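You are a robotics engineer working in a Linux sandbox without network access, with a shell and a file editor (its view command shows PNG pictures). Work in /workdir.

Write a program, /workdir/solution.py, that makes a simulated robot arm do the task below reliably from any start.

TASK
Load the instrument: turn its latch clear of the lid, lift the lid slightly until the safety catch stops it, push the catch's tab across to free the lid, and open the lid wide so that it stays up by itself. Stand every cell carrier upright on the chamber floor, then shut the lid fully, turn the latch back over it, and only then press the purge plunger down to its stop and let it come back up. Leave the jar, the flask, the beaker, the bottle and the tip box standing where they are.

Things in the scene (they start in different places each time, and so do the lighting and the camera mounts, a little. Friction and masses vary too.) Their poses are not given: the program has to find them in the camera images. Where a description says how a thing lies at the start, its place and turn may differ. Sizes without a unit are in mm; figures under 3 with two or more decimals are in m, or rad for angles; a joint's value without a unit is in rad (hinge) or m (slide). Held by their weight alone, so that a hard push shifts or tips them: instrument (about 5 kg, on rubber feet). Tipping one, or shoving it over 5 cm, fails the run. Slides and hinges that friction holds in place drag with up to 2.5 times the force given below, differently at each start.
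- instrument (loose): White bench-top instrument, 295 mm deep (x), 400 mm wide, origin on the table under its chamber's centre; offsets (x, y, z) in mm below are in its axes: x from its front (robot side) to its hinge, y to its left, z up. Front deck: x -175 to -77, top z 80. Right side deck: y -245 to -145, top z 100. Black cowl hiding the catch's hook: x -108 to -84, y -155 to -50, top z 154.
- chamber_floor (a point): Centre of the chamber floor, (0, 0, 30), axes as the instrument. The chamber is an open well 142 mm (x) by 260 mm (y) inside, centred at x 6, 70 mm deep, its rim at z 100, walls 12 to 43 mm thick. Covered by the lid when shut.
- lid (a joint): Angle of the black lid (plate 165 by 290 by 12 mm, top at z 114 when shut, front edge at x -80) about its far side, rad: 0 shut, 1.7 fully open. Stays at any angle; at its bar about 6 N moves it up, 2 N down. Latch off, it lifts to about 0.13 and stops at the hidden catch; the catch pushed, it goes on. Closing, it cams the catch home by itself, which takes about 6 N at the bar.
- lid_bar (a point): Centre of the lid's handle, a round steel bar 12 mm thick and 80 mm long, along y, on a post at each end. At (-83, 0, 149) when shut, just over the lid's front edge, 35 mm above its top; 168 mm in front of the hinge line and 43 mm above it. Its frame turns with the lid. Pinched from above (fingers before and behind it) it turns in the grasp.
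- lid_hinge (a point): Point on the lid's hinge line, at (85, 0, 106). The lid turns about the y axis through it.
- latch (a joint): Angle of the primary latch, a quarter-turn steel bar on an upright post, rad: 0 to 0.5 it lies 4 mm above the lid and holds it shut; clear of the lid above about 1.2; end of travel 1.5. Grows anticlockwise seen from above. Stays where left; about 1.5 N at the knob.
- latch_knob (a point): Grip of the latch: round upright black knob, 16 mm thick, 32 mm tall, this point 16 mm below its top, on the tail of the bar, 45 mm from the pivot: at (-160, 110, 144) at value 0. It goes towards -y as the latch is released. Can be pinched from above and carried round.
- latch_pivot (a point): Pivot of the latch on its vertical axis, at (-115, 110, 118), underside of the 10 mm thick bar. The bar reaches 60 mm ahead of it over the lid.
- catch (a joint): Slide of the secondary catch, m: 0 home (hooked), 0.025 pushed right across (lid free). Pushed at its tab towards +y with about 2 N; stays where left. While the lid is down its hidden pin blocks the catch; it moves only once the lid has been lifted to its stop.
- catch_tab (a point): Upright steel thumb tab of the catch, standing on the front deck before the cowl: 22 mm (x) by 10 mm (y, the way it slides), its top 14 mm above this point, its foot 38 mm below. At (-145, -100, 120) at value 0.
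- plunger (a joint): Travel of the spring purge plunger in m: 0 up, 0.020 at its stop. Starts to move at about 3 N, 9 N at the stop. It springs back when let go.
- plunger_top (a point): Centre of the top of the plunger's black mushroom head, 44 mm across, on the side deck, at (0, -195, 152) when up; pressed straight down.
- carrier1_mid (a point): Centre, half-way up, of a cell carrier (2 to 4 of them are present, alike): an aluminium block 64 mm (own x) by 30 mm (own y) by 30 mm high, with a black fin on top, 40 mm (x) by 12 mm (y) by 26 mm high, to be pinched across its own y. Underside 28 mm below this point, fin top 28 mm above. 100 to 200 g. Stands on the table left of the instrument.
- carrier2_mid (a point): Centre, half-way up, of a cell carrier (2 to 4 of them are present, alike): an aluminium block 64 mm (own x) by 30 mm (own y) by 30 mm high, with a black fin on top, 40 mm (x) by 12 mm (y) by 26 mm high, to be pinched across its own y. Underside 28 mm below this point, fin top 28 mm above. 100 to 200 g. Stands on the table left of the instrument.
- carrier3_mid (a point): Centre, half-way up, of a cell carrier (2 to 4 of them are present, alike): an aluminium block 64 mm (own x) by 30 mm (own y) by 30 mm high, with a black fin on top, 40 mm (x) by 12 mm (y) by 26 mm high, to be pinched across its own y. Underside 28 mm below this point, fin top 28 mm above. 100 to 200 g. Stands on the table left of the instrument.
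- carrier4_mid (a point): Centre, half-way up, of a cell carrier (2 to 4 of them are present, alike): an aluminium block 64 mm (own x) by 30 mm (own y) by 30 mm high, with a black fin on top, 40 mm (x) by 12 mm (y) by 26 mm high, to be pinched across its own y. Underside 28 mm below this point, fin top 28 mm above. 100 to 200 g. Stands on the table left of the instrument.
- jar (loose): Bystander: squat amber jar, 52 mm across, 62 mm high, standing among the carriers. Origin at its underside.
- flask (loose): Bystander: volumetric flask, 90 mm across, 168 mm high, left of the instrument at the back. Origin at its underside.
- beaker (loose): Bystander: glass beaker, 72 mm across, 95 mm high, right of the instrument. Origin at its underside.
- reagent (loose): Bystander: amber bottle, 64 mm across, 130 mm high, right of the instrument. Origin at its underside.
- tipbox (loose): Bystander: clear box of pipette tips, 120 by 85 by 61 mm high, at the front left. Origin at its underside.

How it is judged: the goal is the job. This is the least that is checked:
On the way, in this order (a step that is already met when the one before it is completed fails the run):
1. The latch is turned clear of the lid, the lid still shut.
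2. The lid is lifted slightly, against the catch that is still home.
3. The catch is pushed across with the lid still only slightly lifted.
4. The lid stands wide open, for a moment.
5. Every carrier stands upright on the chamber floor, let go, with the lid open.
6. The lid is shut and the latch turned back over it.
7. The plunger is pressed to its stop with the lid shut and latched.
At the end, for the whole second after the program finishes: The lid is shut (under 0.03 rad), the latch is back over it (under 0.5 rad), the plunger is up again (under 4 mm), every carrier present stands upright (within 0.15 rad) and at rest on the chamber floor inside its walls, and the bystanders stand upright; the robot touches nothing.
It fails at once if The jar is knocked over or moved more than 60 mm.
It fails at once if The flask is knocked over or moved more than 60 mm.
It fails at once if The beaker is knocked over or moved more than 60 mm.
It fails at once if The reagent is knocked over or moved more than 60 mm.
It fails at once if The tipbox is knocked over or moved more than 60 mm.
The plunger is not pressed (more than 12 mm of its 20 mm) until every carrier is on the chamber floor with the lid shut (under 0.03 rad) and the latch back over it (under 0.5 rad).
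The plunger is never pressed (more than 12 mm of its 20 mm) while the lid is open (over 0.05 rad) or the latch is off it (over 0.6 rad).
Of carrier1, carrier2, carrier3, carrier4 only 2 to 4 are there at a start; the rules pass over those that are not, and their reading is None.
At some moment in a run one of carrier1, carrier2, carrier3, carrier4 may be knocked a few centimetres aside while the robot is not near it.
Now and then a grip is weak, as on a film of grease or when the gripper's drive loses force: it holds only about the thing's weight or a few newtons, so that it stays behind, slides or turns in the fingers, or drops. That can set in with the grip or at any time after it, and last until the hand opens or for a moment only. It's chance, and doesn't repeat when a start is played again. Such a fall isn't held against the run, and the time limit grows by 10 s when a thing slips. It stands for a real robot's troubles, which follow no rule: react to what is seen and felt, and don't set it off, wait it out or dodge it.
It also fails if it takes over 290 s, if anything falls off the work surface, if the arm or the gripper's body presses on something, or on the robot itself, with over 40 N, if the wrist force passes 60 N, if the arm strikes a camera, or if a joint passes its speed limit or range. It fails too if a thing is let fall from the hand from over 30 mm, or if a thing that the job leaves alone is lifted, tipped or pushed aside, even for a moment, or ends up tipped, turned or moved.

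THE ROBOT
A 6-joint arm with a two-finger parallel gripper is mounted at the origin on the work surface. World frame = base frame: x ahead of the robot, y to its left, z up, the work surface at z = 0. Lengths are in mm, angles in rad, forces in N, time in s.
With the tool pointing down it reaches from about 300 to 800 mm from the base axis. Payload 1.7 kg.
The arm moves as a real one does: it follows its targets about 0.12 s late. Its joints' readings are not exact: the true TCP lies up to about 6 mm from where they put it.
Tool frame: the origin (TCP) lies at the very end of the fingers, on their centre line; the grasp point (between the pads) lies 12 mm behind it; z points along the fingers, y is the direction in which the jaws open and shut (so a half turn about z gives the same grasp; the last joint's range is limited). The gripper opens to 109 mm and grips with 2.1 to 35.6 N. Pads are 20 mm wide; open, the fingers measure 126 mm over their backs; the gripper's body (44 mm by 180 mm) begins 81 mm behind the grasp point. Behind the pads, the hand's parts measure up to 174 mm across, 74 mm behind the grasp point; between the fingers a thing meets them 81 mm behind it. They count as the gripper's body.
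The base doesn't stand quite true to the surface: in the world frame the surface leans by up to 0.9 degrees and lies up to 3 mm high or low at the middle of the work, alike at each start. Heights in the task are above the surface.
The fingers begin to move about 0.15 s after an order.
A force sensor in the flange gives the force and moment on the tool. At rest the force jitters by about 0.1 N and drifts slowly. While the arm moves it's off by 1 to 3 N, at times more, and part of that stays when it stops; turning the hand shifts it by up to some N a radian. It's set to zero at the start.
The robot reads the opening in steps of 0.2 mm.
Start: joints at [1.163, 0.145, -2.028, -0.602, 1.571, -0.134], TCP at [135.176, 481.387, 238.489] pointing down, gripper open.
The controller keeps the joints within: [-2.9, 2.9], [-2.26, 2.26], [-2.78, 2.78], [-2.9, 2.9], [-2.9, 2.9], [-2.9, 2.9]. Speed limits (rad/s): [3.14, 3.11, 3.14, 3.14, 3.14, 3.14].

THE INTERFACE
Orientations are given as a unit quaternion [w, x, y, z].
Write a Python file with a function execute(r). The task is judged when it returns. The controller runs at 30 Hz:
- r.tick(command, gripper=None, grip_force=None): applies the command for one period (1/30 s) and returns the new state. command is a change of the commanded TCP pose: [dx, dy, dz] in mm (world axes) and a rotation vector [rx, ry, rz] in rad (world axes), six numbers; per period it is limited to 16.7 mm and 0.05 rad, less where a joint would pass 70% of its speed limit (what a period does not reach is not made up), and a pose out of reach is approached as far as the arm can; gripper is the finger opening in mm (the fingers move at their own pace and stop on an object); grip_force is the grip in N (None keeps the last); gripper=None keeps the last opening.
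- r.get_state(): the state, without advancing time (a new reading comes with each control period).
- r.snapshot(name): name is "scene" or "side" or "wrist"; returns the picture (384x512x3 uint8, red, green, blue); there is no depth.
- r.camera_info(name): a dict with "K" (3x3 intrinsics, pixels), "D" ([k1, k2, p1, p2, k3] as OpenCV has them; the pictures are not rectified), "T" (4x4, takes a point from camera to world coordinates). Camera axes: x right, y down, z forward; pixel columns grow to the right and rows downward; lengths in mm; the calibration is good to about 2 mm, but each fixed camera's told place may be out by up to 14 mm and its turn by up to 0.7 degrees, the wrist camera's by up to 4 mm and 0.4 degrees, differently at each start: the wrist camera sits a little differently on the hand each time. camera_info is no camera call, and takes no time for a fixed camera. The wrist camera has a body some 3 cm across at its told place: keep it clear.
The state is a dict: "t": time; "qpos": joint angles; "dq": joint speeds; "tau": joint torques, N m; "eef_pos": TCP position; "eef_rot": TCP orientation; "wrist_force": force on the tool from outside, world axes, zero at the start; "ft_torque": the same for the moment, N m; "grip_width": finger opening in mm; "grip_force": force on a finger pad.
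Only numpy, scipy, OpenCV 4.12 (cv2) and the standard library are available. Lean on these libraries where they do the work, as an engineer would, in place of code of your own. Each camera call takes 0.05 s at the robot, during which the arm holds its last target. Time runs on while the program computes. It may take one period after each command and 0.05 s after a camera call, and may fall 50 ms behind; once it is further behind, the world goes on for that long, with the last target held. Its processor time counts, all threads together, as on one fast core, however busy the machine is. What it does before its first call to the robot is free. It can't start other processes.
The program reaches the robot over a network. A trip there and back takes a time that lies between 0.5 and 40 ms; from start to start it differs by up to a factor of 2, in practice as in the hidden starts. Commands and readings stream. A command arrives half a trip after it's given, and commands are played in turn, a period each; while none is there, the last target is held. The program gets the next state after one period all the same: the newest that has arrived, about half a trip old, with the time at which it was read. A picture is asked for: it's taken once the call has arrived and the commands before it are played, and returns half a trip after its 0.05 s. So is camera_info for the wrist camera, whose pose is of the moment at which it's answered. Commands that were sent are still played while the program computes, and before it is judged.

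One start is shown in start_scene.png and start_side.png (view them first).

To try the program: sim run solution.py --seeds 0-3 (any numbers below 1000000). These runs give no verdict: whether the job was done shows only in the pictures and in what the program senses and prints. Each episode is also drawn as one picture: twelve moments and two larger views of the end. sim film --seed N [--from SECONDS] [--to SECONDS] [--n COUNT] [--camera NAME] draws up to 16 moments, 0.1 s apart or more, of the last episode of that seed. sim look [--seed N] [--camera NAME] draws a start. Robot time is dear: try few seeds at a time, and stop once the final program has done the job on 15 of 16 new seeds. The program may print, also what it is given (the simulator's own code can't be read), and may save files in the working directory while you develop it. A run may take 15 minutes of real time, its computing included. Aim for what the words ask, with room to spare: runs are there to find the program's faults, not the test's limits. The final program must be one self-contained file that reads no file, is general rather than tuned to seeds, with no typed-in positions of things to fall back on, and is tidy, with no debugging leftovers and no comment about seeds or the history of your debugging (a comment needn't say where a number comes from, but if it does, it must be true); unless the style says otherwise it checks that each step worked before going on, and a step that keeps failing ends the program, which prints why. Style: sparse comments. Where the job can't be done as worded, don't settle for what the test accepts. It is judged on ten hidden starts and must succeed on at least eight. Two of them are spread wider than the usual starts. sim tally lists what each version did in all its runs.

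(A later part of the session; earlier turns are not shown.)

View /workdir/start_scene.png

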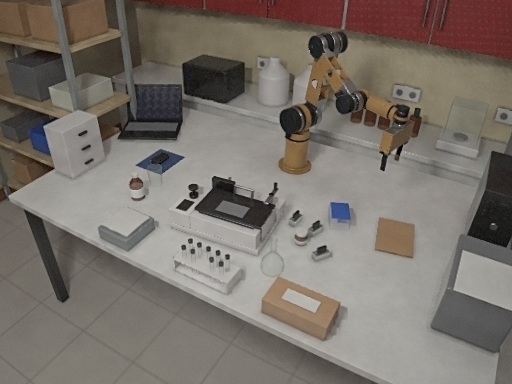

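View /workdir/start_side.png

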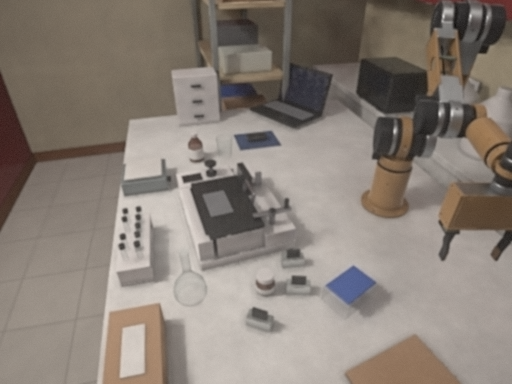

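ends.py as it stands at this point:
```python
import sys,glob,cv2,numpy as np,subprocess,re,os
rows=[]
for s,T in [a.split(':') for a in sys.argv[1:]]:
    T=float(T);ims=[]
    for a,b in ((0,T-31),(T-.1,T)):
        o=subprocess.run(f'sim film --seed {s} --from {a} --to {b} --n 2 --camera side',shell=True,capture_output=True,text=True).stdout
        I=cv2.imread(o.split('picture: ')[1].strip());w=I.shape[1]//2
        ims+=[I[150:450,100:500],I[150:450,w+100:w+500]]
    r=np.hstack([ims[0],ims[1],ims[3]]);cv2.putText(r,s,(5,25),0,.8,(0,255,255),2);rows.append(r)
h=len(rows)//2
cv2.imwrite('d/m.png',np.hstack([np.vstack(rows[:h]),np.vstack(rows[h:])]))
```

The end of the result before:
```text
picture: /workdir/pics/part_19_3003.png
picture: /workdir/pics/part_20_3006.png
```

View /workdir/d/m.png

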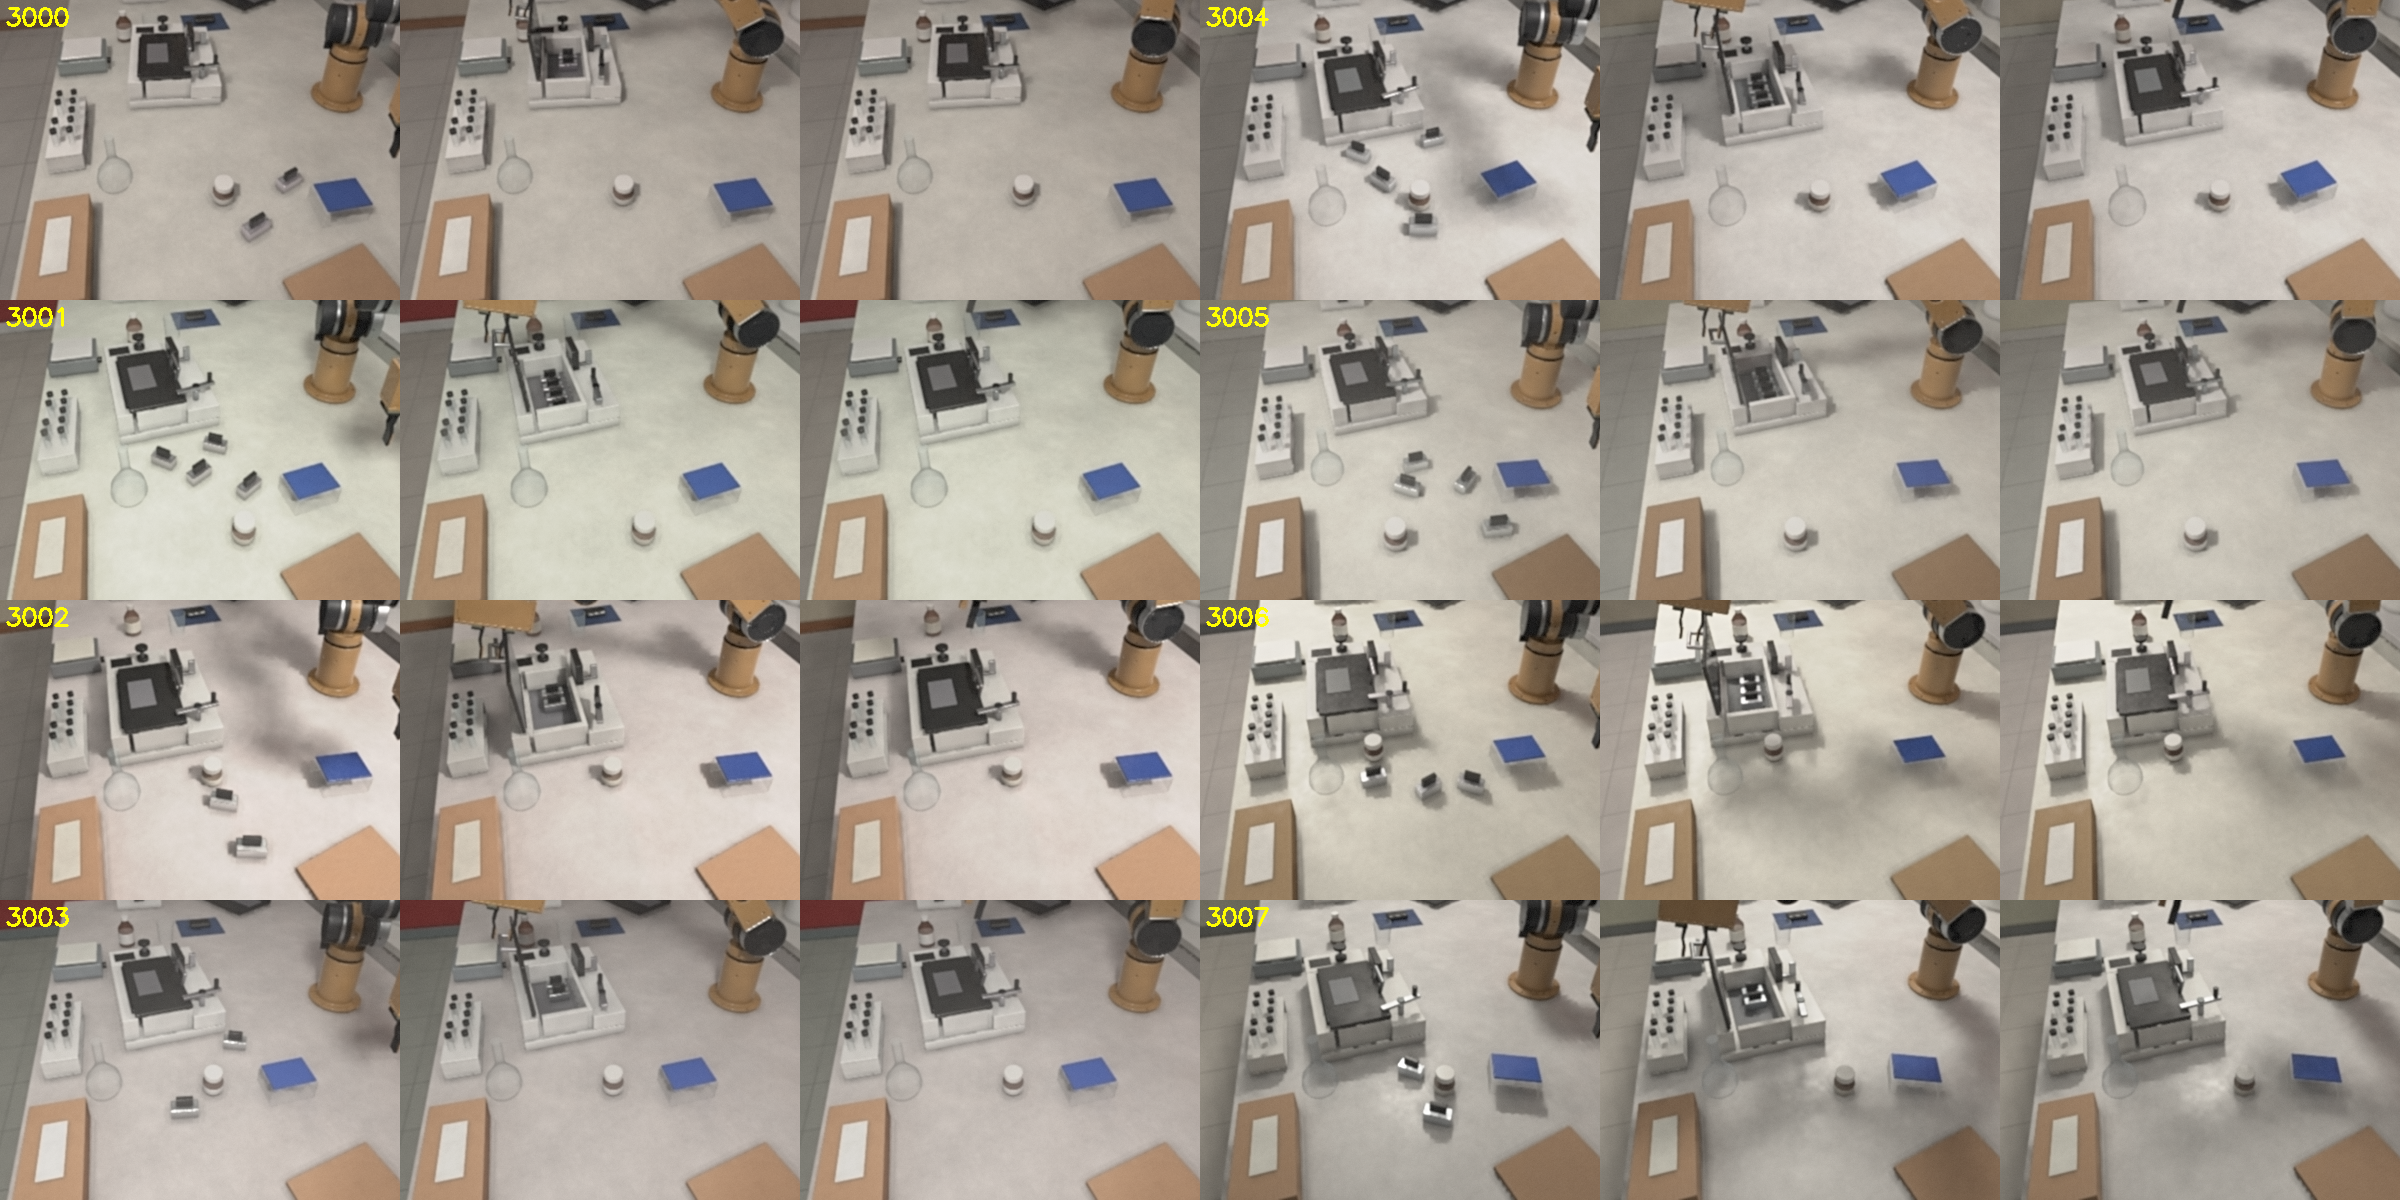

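```bash
cd /workdir; sim run solution.py --seeds 3008-3015 | grep -v "drawn" | tee d/final3.txt; python3 ends.py $(grep "^seed" d/final3.txt | sed -E 's/seed ([0-9]+): [a-z ]*\(?([0-9.]+).*/\1:\2/')
```

View /workdir/d/m.png

View /workdir/pics/part_20_3006.png

```text
seed 3008: ran (166.23 s, 7.95 s of it while the program computed)
  peaks (forces smoothed over 0.04 s; joint_speed as a share of its limit): {'wrist_N': 28.72, 'joint_speed': 0.47}
  printed:
    Opened: latch 1.50 rad, catch 25 mm, lid 1.64 rad.
    4 carriers stand in the chamber; 4 were counted on the table.
    Shut and purged: lid -0.000 rad, latch 0.06 rad.
seed 3009: ran (157.17 s, 7.27 s of it while the program computed)
  peaks (forces smoothed over 0.04 s; joint_speed as a share of its limit): {'wrist_N': 28.09, 'joint_speed': 0.46}
  printed:
    Opened: latch 1.46 rad, catch 25 mm, lid 1.65 rad.
    3 carriers stand in the chamber; 3 were counted on the table.
    Shut and purged: lid 0.000 rad, latch 0.12 rad.
seed 3010: ran (174.47 s, 9.58 s of it while the program computed)
  peaks (forces smoothed over 0.04 s; joint_speed as a share of its limit): {'wrist_N': 27.95, 'joint_speed': 0.44}
  printed:
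    Opened: latch 1.44 rad, catch 24 mm, lid 1.64 rad.
    4 carriers stand in the chamber; 4 were counted on the table.
    Shut and purged: lid 0.002 rad, latch 0.08 rad.
seed 3011: ran (172.22 s, 8.8 s of it while the program computed)
  peaks (forces smoothed over 0.04 s; joint_speed as a share of its limit): {'wrist_N': 28.24, 'joint_speed': 0.44}
  printed:
    Opened: latch 1.46 rad, catch 24 mm, lid 1.64 rad.
    4 carriers stand in the chamber; 4 were counted on the table.
    Shut and purged: lid 0.003 rad, latch 0.06 rad.
seed 3012: ran (177.18 s, 9.28 s of it while the program computed)
  peaks (forces smoothed over 0.04 s; joint_speed as a share of its limit): {'wrist_N': 29.07, 'joint_speed': 0.44}
  printed:
    Opened: latch 1.42 rad, catch 24 mm, lid 1.65 rad.
    A carrier was not gripped firmly; trying again.
    4 carriers stand in the chamber; 4 were counted on the table.
    Shut and purged: lid 0.000 rad, latch 0.06 rad.
seed 3013: ran (158.58 s, 6.05 s of it while the program computed)
  peaks (forces smoothed over 0.04 s; joint_speed as a share of its limit): {'wrist_N': 27.72, 'joint_speed': 0.44}
  printed:
    Opened: latch 1.44 rad, catch 24 mm, lid 1.62 rad.
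    3 carriers stand in the chamber; 3 were counted on the table.
    Shut and purged: lid -0.008 rad, latch 0.08 rad.
seed 3014: ran (154.78 s, 7.01 s of it while the program computed)
  peaks (forces smoothed over 0.04 s; joint_speed as a share of its limit): {'wrist_N': 29.21, 'joint_speed': 0.49}
  printed:
    Opened: latch 1.42 rad, catch 24 mm, lid 1.64 rad.
    3 carriers stand in the chamber; 3 were counted on the table.
    Shut and purged: lid -0.004 rad, latch 0.10 rad.
seed 3015: ran (159.74 s, 7.28 s of it while the program computed)
  peaks (forces smoothed over 0.04 s; joint_speed as a share of its limit): {'wrist_N': 28.66, 'joint_speed': 0.43}
  printed:
    Opened: latch 1.42 rad, catch 24 mm, lid 1.64 rad.
    3 carriers stand in the chamber; 3 were counted on the table.
    Shut and purged: lid 0.001 rad, latch 0.10 rad.
8 run
```

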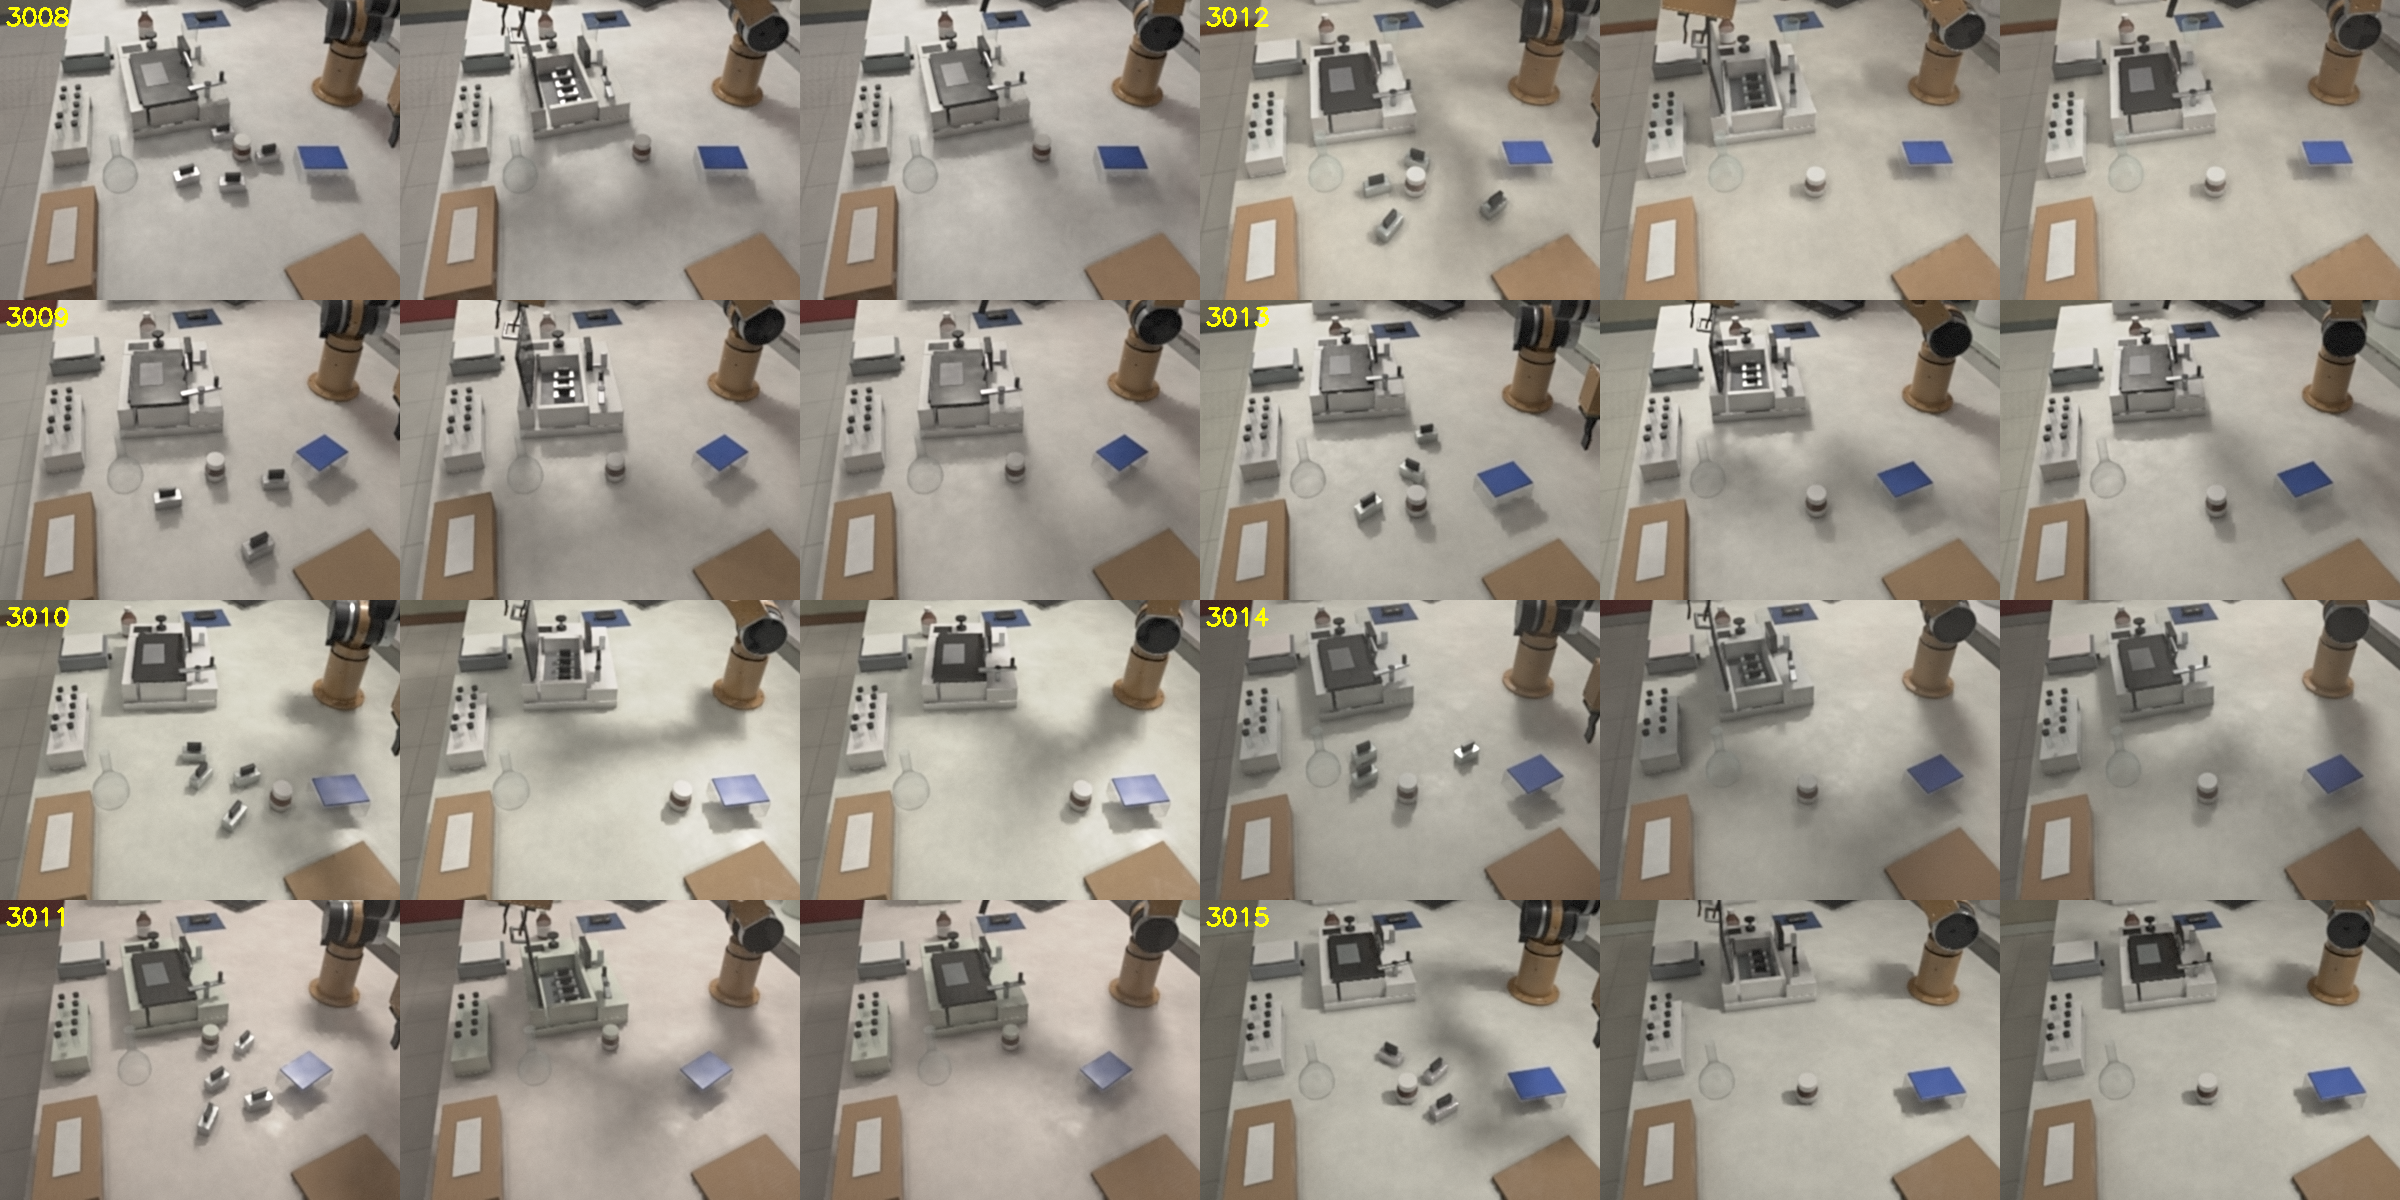

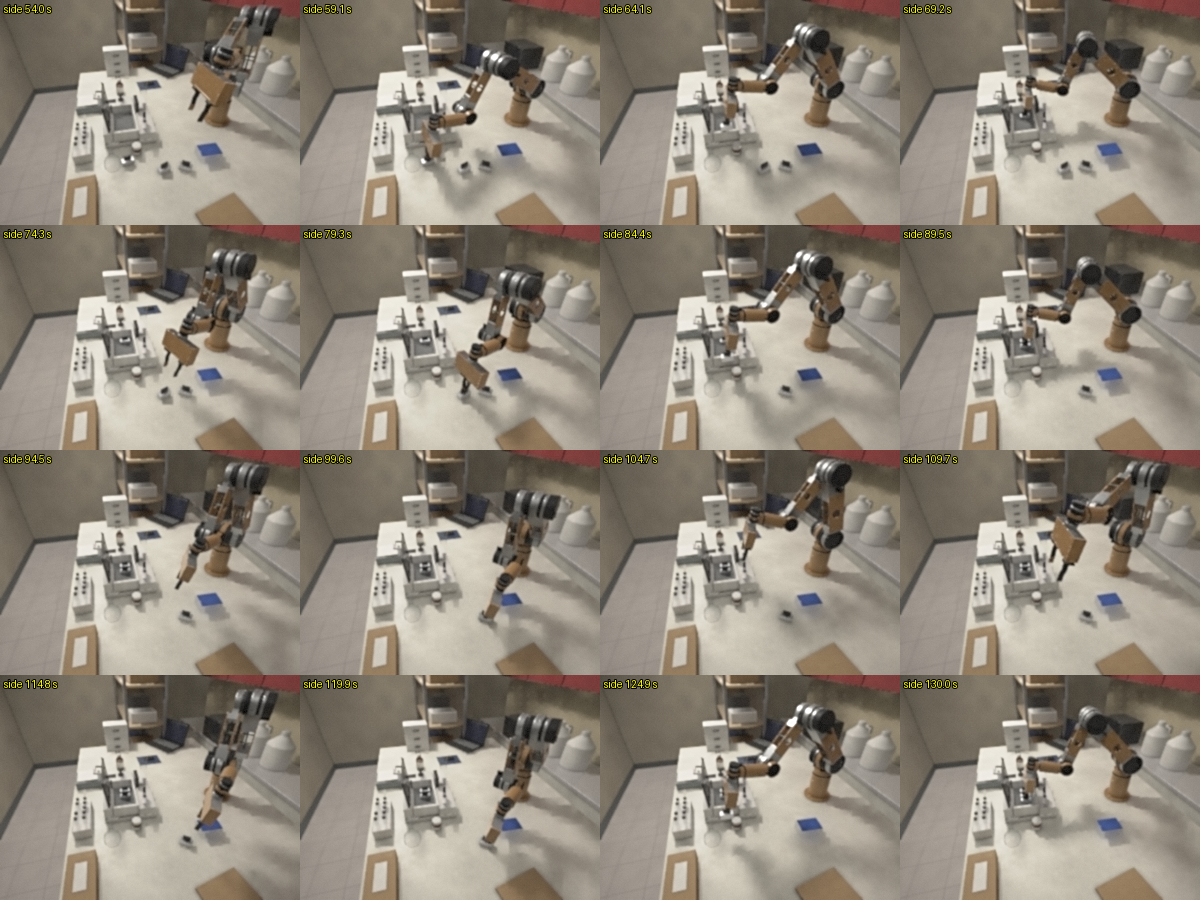

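```bash
cd /workdir; md5sum solution.py; grep -niE "seed|open\(|pickle|debug" solution.py; sim tally | tail -8
```

```text
6ad342e0eccb2c9069a72a74f4bf0065  solution.py
version 9, drop1.py: 1 runs, on seeds 4; peak wrist force 58 N, highest fall 85 mm, largest shift of a thing to be left alone 0 mm
version 10, drop1.py: 1 runs, on seeds 4; peak wrist force 18 N, highest fall 85 mm, largest shift of a thing to be left alone 0 mm
version 11, drop2.py: 1 runs, on seeds 5; peak wrist force 30 N, highest fall 64 mm, largest shift of a thing to be left alone 0 mm
version 12, drop1.py: 1 runs, on seeds 4; peak wrist force 18 N, highest fall 32 mm, largest shift of a thing to be left alone 0 mm
version 13, dev.py: 4 runs, on seeds 100-103; peak wrist force 30 N, highest fall 0 mm, largest shift of a thing to be left alone 0 mm
version 14, solution.py: 8 runs, on seeds 2000-2007; peak wrist force 29 N, highest fall 0 mm, largest shift of a thing to be left alone 3 mm
version 15, dev.py: 1 runs, on seeds 2000; peak wrist force 28 N, highest fall 0 mm, largest shift of a thing to be left alone 0 mm
version 16, solution.py as it stands: 16 runs, on seeds 3000-3015; peak wrist force 30 N, highest fall 3 mm, largest shift of a thing to be left alone 3 mm
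```

```bash
cd /workdir; sim tally | head -9; cat > sh.py <<'E'
import cv2,numpy as np,subprocess,re
runs=re.findall(r'seed (\d+): ran \(([\d.]+)',open('d/final2.txt').read()+open('d/final3.txt').read())
out=[]
for s,T in runs:
    o=subprocess.run(f'sim film --seed {s} --from 0 --to {float(T)-.1} --n 2 --camera side',shell=True,capture_output=True,text=True).stdout
    I=cv2.imread(o.split('picture: ')[1].strip());w=I.shape[1]//2
    a,b=[cv2.GaussianBlur(x.astype(np.float32),(0,0),.8) for x in (I[:,:w],I[:,w:])]
    hp=lambda x:x/(cv2.GaussianBlur(x,(0,0),5)+1)
    D=np.clip(128+500*(hp(a)-hp(b)),0,255).astype(np.uint8)[150:420,150:520]
    out.append(cv2.putText(cv2.resize(D,None,fx=1.35,fy=1.35),s,(5,25),0,.8,(0,255,255),2))
cv2.imwrite('d/m.png',np.vstack([np.hstack(out[i:i+4]) for i in range(0,16,4)]))
E
python3 sh.py
```

View /workdir/d/m.png

```text
versions 1-4: 10 runs
version 5, dev.py: 3 runs, on seeds 7-9; peak wrist force 30 N, highest fall 0 mm, largest shift of a thing to be left alone 14 mm
version 6, dev.py: 3 runs, on seeds 5-6,8; peak wrist force 30 N, highest fall 0 mm, largest shift of a thing to be left alone 4 mm
version 7, dev.py: 4 runs, on seeds 6,10-12; peak wrist force 28 N, highest fall 0 mm, largest shift of a thing to be left alone 0 mm
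version 8, drop2.py: 1 runs, on seeds 5; peak wrist force 20 N, highest fall 62 mm, largest shift of a thing to be left alone 0 mm
version 9, drop1.py: 1 runs, on seeds 4; peak wrist force 58 N, highest fall 85 mm, largest shift of a thing to be left alone 0 mm
version 10, drop1.py: 1 runs, on seeds 4; peak wrist force 18 N, highest fall 85 mm, largest shift of a thing to be left alone 0 mm
version 11, drop2.py: 1 runs, on seeds 5; peak wrist force 30 N, highest fall 64 mm, largest shift of a thing to be left alone 0 mm
version 12, drop1.py: 1 runs, on seeds 4; peak wrist force 18 N, highest fall 32 mm, largest shift of a thing to be left alone 0 mm
```

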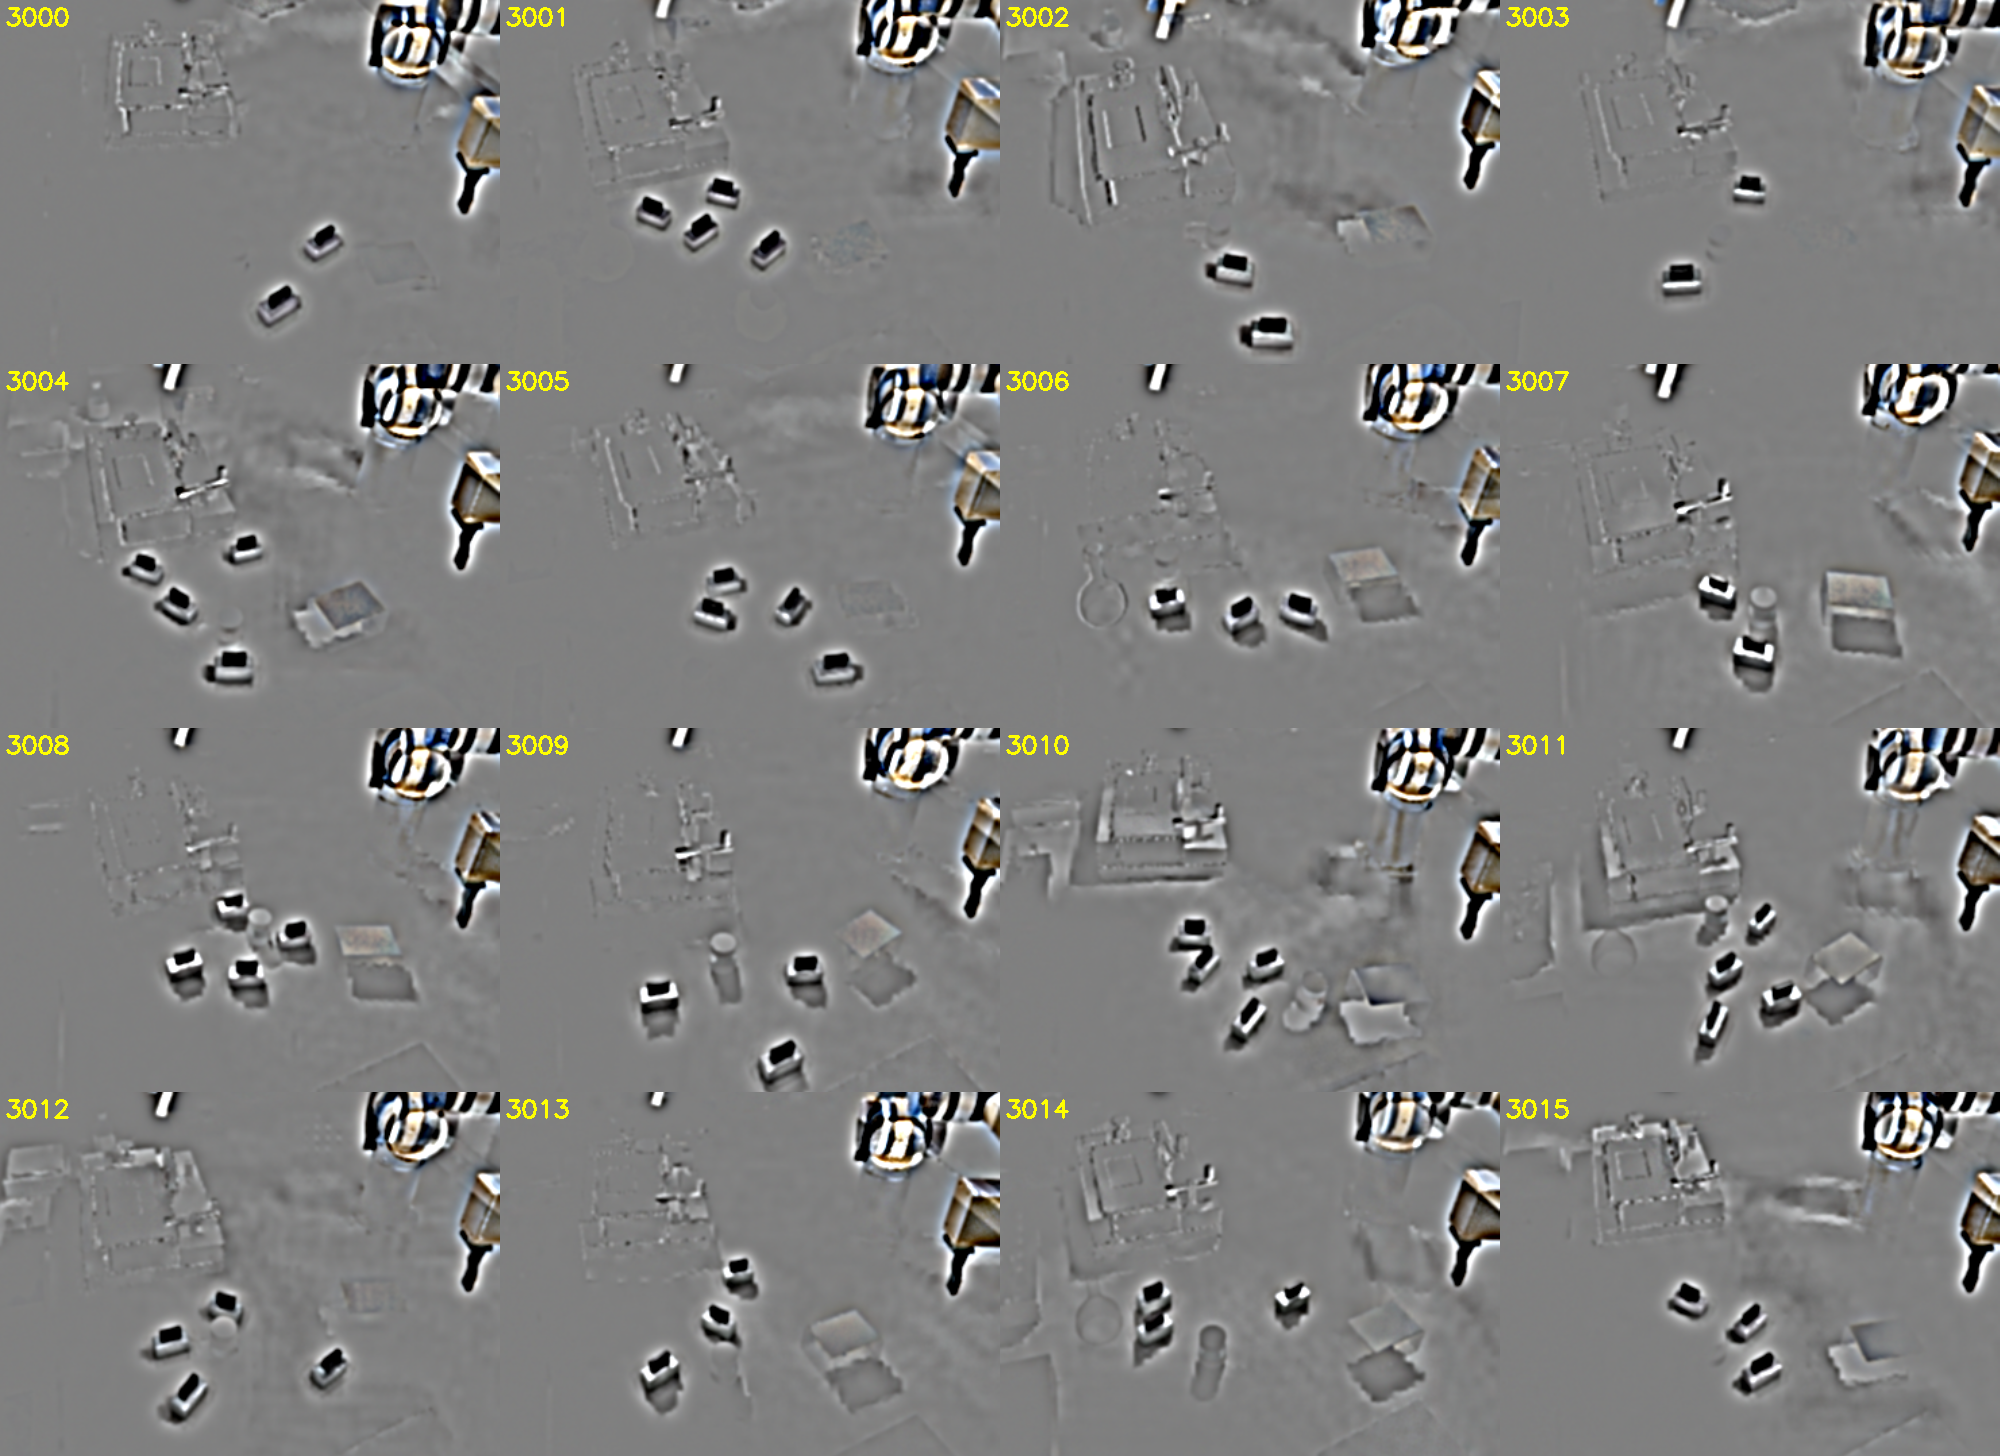

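```bash
cd /workdir; sim run dev.py --seeds 3006; sim tally | tail -1; f=$(ls d/runs/*.txt | tail -1); grep -n "find_carriers\|find_round\|plan_grasp\|way_round\|pick\|stow" $f | head -14 | cut -c1-200; python3 - <<'E'
exec(open('vw.py').read())
L,V=load(0);B=V[8]['base'];I=[]
for i in (8,10,len(V)-6):
    v=View(*V[i]['args']);f=find_round([v],B,43.5,45,lambda xy:xy[0]>-30 and 170<xy[1]<600,.3);print(i,V[i]['t'],f[:2,3]);I.append(draw(v,[moved(B@f,circle((0,0,45),43.5,0)),moved(B@f,circle((0,0,168),17,0))],2))
cv2.imwrite('d/m.png',np.hstack(I[:2]))
trace(L,56,66,6)
E
```

View /workdir/d/m.png

```text
seed 3006: ran (153.71 s, 7.22 s of it while the program computed)
  peaks (forces smoothed over 0.04 s; joint_speed as a share of its limit): {'wrist_N': 28.45, 'joint_speed': 0.44}
  printed:
    Opened: latch 1.42 rad, catch 24 mm, lid 1.65 rad.
    3 carriers stand in the chamber; 3 were counted on the table.
    Shut and purged: lid -0.002 rad, latch 0.08 rad.
    d/runs/237590_24553 t 152.3
seed 3006 drawn, picture: /workdir/pics/film_55_3006.png
1 run
version 17, dev.py: 1 runs, on seeds 3006; peak wrist force 28 N, highest fall 0 mm, largest shift of a thing to be left alone 3 mm
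31:  51.3-  51.3 find_carriers -> [[T[  0.3 280.5  -0.1]y0.15,0.743],[T[-173.2  362.7   -0.1]y0.35,0.688],[T[-280.7  372.    -0. ]y2.59,0.687]] v9
32:  51.3-  51.3 find_carriers -> [[T[-282.2  371.2   -0.3]y2.61,0.663],[T[-173.9  361.3   -0.1]y0.36,0.645],[T[  0.6 279.2   0.1]y0.16,0.570]] v9
33:  51.3-  51.3 find_round -> T[-56.8 216.    0. ]y0.00 v9
34:  51.3-  51.3 find_round -> T[ 73.4 290.    0. ]y0.00 v9
35:  55.2-  55.2 find_carriers -> [[T[  3.5 280.9  -0.4]y0.18,0.794]] v10
36:  55.2-  55.2 find_round -> T[-52.9 218.2   0. ]y0.00 v10
37:  55.2-  55.2 plan_grasp -> G w12 cost0.0 [ 0.  0. 35.] 
42:  55.2-  60.8 pick -> True 
43:  60.8-  60.8 way_round -> [] 
47:  60.8-  69.9 stow -> T[-12. -72.  30.]y0.00 
48:  71.1-  71.1 find_carriers -> [[T[-12.1 -72.6  29.2]y-0.00,0.817]] v11
49:  74.3-  74.3 find_carriers -> [[T[-171.   362.1   -0.5]y0.38,0.796]] v12
50:  74.3-  74.3 find_round -> None v12
51:  74.3-  74.3 plan_grasp -> G w12 cost0.0 [ 0.  0. 35.] 
8 49.7333 [ 73.4   290.011]
10 55.2167 [ 76.224 288.691]
16 116.4833 [ 70.982 294.361]
56.01 [636.9 215.2  96. ] [-7.8 -5.4 21.8] [ 0.4 -0.5 -0.1] 38.8 0.0
56.21 [648.3 220.6  75.3] [-3.4 -5.2 11.5] [0.4 0.4 0.9] 25.2 0.0
56.41 [648.6 220.7  74.7] [ 0.9 -2.  -0. ] [ 0.8 -0.3  0.5] 25.0 0.0
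56.61 [648.6 220.7  74.7] [ 0.1 -0.3 -0.5] [ 0.8 -0.   0.1] 25.0 0.0
56.81 [648.6 220.7  72.7] [-0.1  0.2  1.4] [ 0.4 -0.2 -0.1] 25.0 0.0
57.01 [648.6 220.6  65.9] [0.2 0.4 7.1] [-0.3  0.5 -0.3] 25.0 0.0
57.21 [648.6 220.6  58.9] [-0.1  0.4  5.2] [-0.   0.6  0.4] 25.0 0.0
57.41 [648.6 220.5  51.9] [0.  0.5 4.7] [-1.  -0.7 -0.1] 25.0 0.0
57.61 [648.6 220.5  44.9] [0.1 0.6 4.8] [-0.7  0.5 -0. ] 25.0 0.0
57.81 [648.6 220.4  40.7] [-0.   0.6  2.2] [-0.8 -0.9 -0. ] 25.0 0.0
58.01 [648.6 220.4  39.6] [0.  0.7 1.6] [-0.9 -0.8 -0.4] 25.0 0.0
58.21 [648.6 220.4  36.4] [0.3 0.7 3.3] [-0.4 -1.3  0.4] 25.0 0.0
58.41 [648.6 220.4  33.2] [0.  0.7 2.6] [ 0.2 -0.4 -0.3] 25.0 0.0
58.61 [648.6 220.4  30. ] [0.1 0.7 2.7] [ 0.1 -0.4  0.4] 25.0 0.0
58.81 [648.6 220.4  26.8] [0.5 0.8 3.2] [-3.1 -0.6  4.6] 25.0 1.8
59.01 [649.3 221.2  30. ] [ 0.8  0.2 -0.2] [-2.7 -0.8  6.1] 25.0 2.6
59.21 [649.  221.1  31. ] [ 1.2  0.3 -1.1] [-2.5 -0.9  6.5] 25.0 2.6
59.41 [648.7 221.1  32.7] [ 1.5  0.4 -2.4] [-1.7 -1.   0.5] 25.0 0.5
59.61 [648.7 221.1  34.6] [1.7 0.5 0.6] [-0.6  0.  -0.6] 25.0 0.0
59.81 [648.7 221.1  34.6] [1.  0.2 1.4] [-0.8 -0.6  0.8] 11.8 35.0
60.01 [648.7 221.1  34.6] [0.9 0.2 1.4] [ 0.1 -0.2  1.3] 11.8 35.0
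60.21 [648.7 221.1  38.8] [-0.   0.3 -2.7] [-0.3  0.4 -0.7] 11.8 35.0
60.41 [648.7 221.1  47.7] [-0.5  0.3 -5.6] [-0.4  0.4 -2.3] 11.8 35.0
60.61 [648.7 221.1  55.5] [ 0.2  0.5 -3. ] [-0.3  0.7 -1.6] 11.8 35.0
60.81 [648.7 221.1  56.6] [0.5 0.5 1.4] [ 0.2 -0.2 -2.2] 11.8 35.0
61.01 [648.7 221.2  77.9] [ -1.1  -0.  -18. ] [-0.2 -0.3 -3. ] 11.8 35.0
61.21 [648.7 221.5 120.4] [ -0.3  -0.1 -26.5] [-1.4 -1.5 -2.3] 11.8 35.0
61.41 [648.7 221.7 152.3] [ -2.   -0.3 -17.2] [-0.8 -0.9 -1. ] 11.8 35.0
61.61 [647.4 217.2 155.1] [0.4 4.6 1.2] [-1.4  0.4 -1.8] 11.8 35.0
61.81 [641.8 198.7 155.2] [ 2.1 14.7 -1.9] [-0.9  0.9 -2.7] 11.8 35.0
62.01 [634.9 175.7 155.4] [ 3.6 14.3 -0.2] [-0.3 -0.6 -1.5] 11.8 35.0
62.21 [629.9 159.  155.5] [2.7 8.8 0.8] [-0.6 -0.2 -2.7] 11.8 35.0
62.41 [629.1 155.6 155.5] [0.5 1.4 1. ] [-0.4 -0.8 -1.8] 11.8 35.0
62.61 [628.8 150.  155.5] [0.4 4.5 0.5] [-1.1  0.3 -2.4] 11.8 35.0
62.81 [628.1 139.3 155.6] [0.6 7.  0.6] [-2.3  0.1 -1.7] 11.8 35.0
63.01 [627.2 124.4 155.7] [0.7 9.4 0.8] [ 0.9  0.3 -2. ] 11.8 35.0
63.21 [626.1 105.9 155.8] [ 0.9 11.4  0.8] [-0.7 -0.2 -1.4] 11.8 35.0
63.41 [624.8  84.6 156. ] [ 1.  12.9  0.8] [-0.6  0.5 -1.4] 11.8 35.0
63.61 [623.4  61.2 156.1] [ 1.  14.1  0.7] [-0.8 -0.6 -1.9] 11.8 35.0
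63.81 [621.9  36.4 156.3] [ 1.1 14.8  0.7] [-0.4 -0.4 -1.7] 11.8 35.0
64.01 [620.4  11.  156.4] [ 1.1 15.2  0.7] [ 0.2 -0.  -2.3] 11.8 35.0
64.21 [618.9 -14.4 156.6] [ 1.1 15.1  0.7] [-0.6  0.3 -1.3] 11.8 35.0
64.41 [617.4 -39.  156.8] [ 1.1 14.6  0.7] [-0.3 -0.3 -1.8] 11.8 35.0
64.61 [616.  -62.  156.9] [ 1.1 13.6  0.9] [-0.4  0.3 -1.8] 11.8 35.0
64.81 [614.7 -82.9 157. ] [ 0.4 12.4  0.8] [-0.7  0.3 -1.1] 11.8 35.0
65.01 [ 613.6 -100.8  157.2] [ 0.4 10.6  1.6] [ 0.4  0.9 -2.5] 11.8 35.0
65.21 [ 612.8 -115.1  157.2] [1.  8.2 3.3] [ 0.2 -0.9 -2. ] 11.8 35.0
65.41 [ 612.2 -125.   157.3] [0.6 5.7 1.7] [-1.2 -0.6 -2.3] 11.8 35.0
65.61 [ 611.9 -129.8  157.3] [0.3 2.7 1. ] [-1.1 -0.  -1.6] 11.8 35.0
65.81 [ 611.9 -130.1  157.3] [0.2 0.5 0.9] [-1.2 -0.2 -1. ] 11.8 35.0
```

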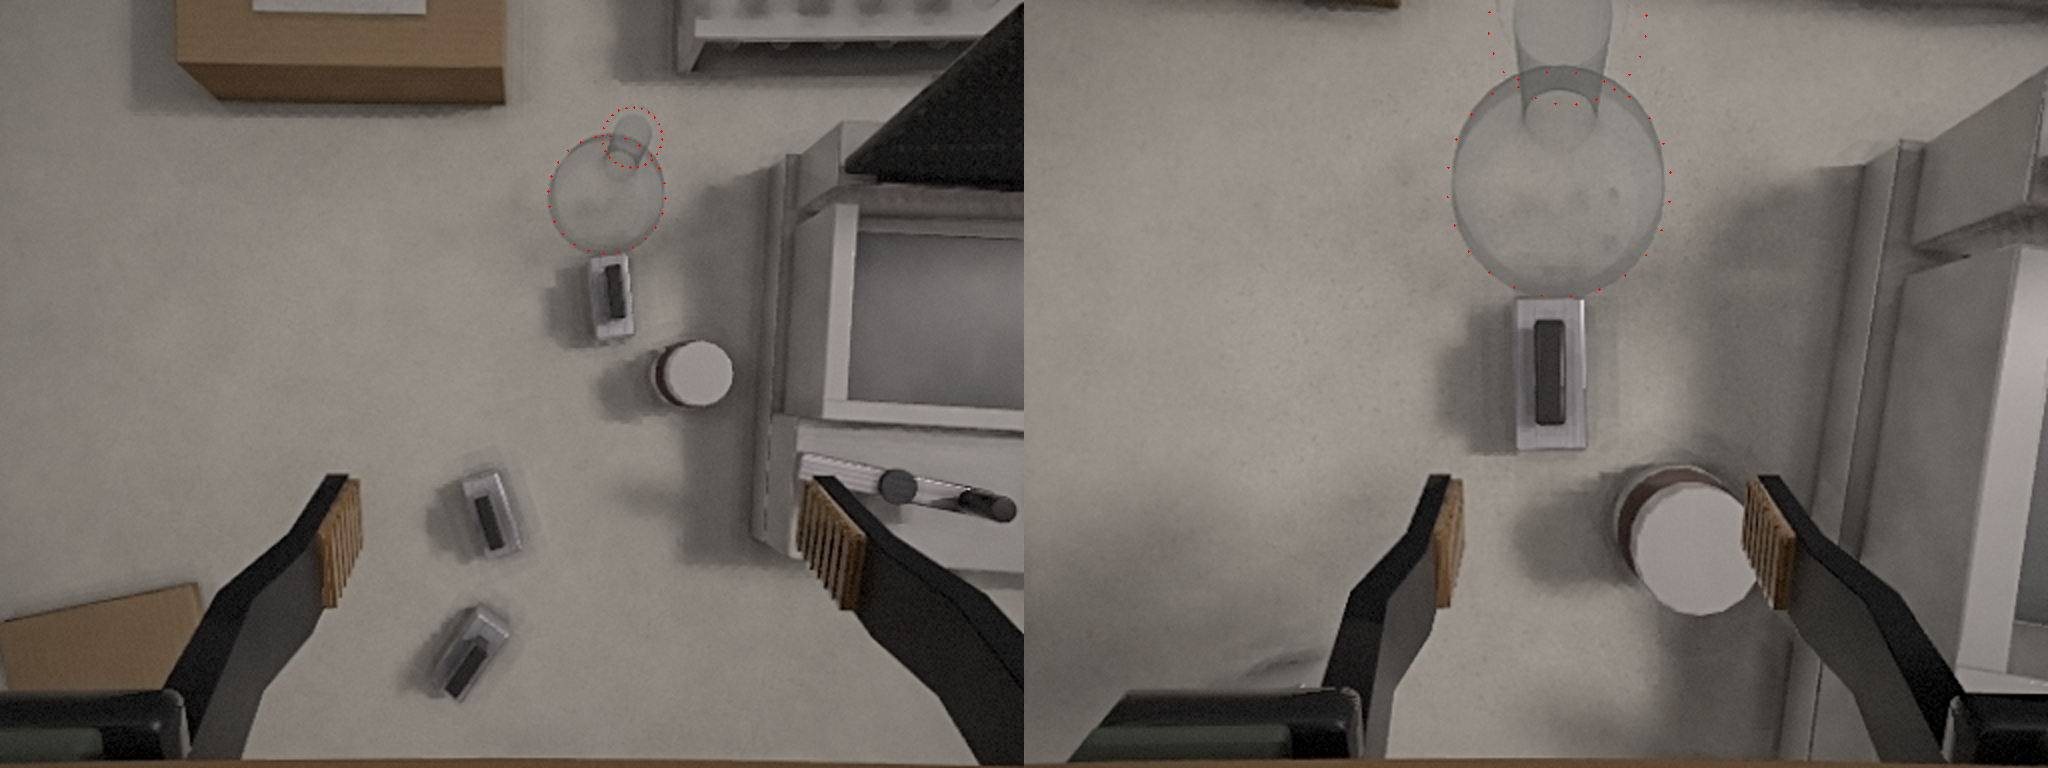

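```bash
cd /workdir; python3 - <<'E'
import cv2,numpy as np,subprocess
def fr(a,b):
    o=subprocess.run(f'sim film --seed 3006 --from {a} --to {b} --n 2 --camera side',shell=True,capture_output=True,text=True).stdout
    I=cv2.imread(o.split('picture: ')[1].strip());w=I.shape[1]//2;return I[:,:w],I[:,w:]
a,b=fr(0,52);c,d=fr(74,150)
cr=lambda x:cv2.resize(x[280:380,180:320],None,fx=4,fy=4,interpolation=cv2.INTER_CUBIC)
def hp(x):x=cv2.GaussianBlur(x.astype(np.float32),(0,0),.7);return x/(cv2.GaussianBlur(x,(0,0),5)+1)
df=lambda p,q:np.clip(128+900*(hp(p)-hp(q)),0,255).astype(np.uint8)
cv2.imwrite('d/m.png',np.vstack([np.hstack([cr(x) for x in (a,b,c)]),np.hstack([cr(df(*p)) for p in ((a,b),(b,c),(c,d))])]))
E
```

View /workdir/d/m.png

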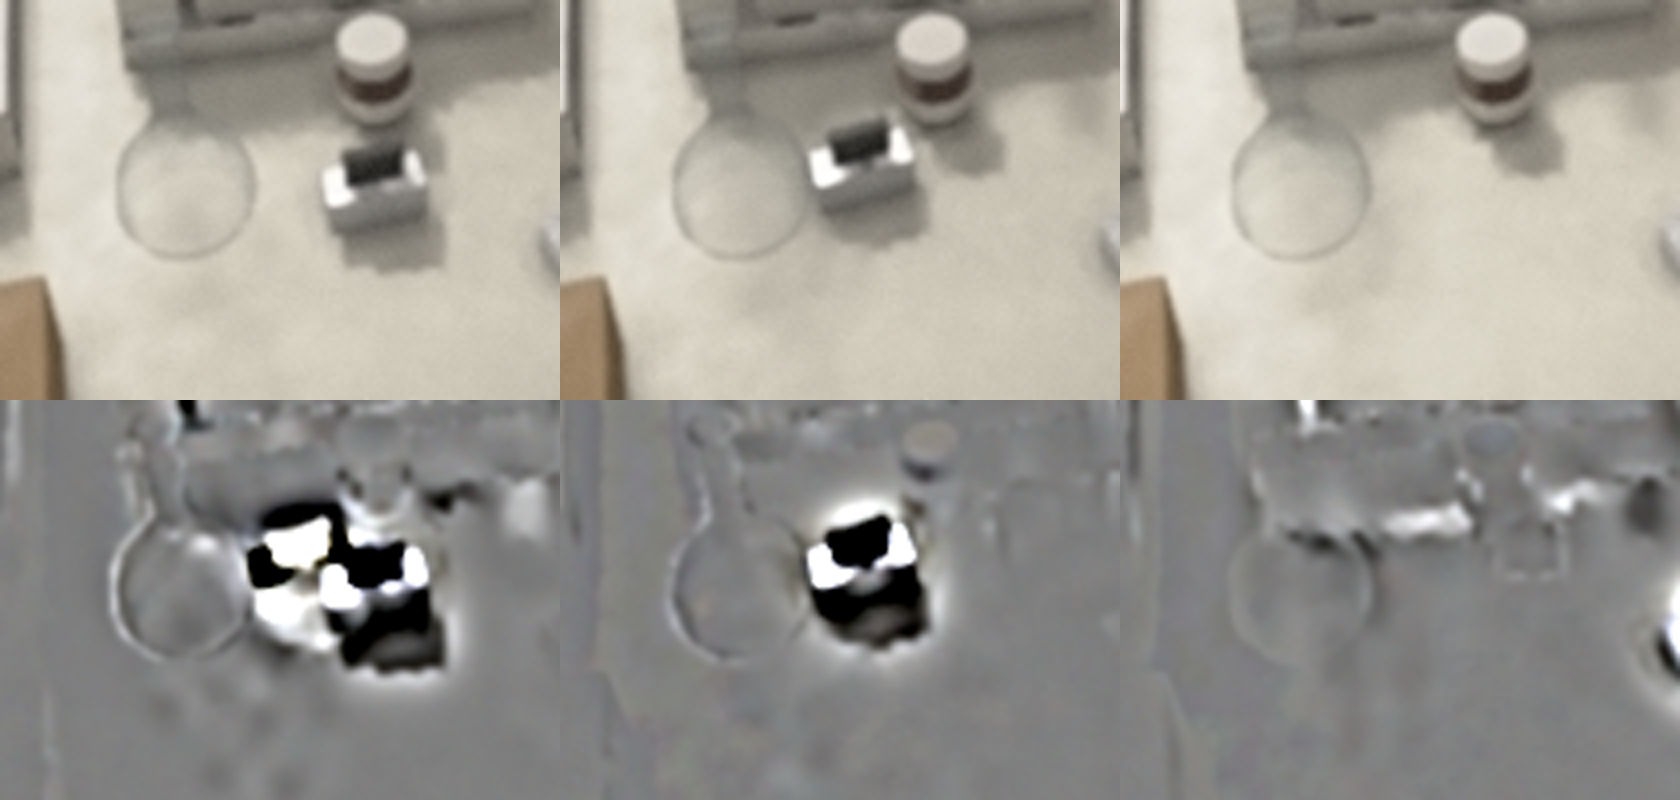

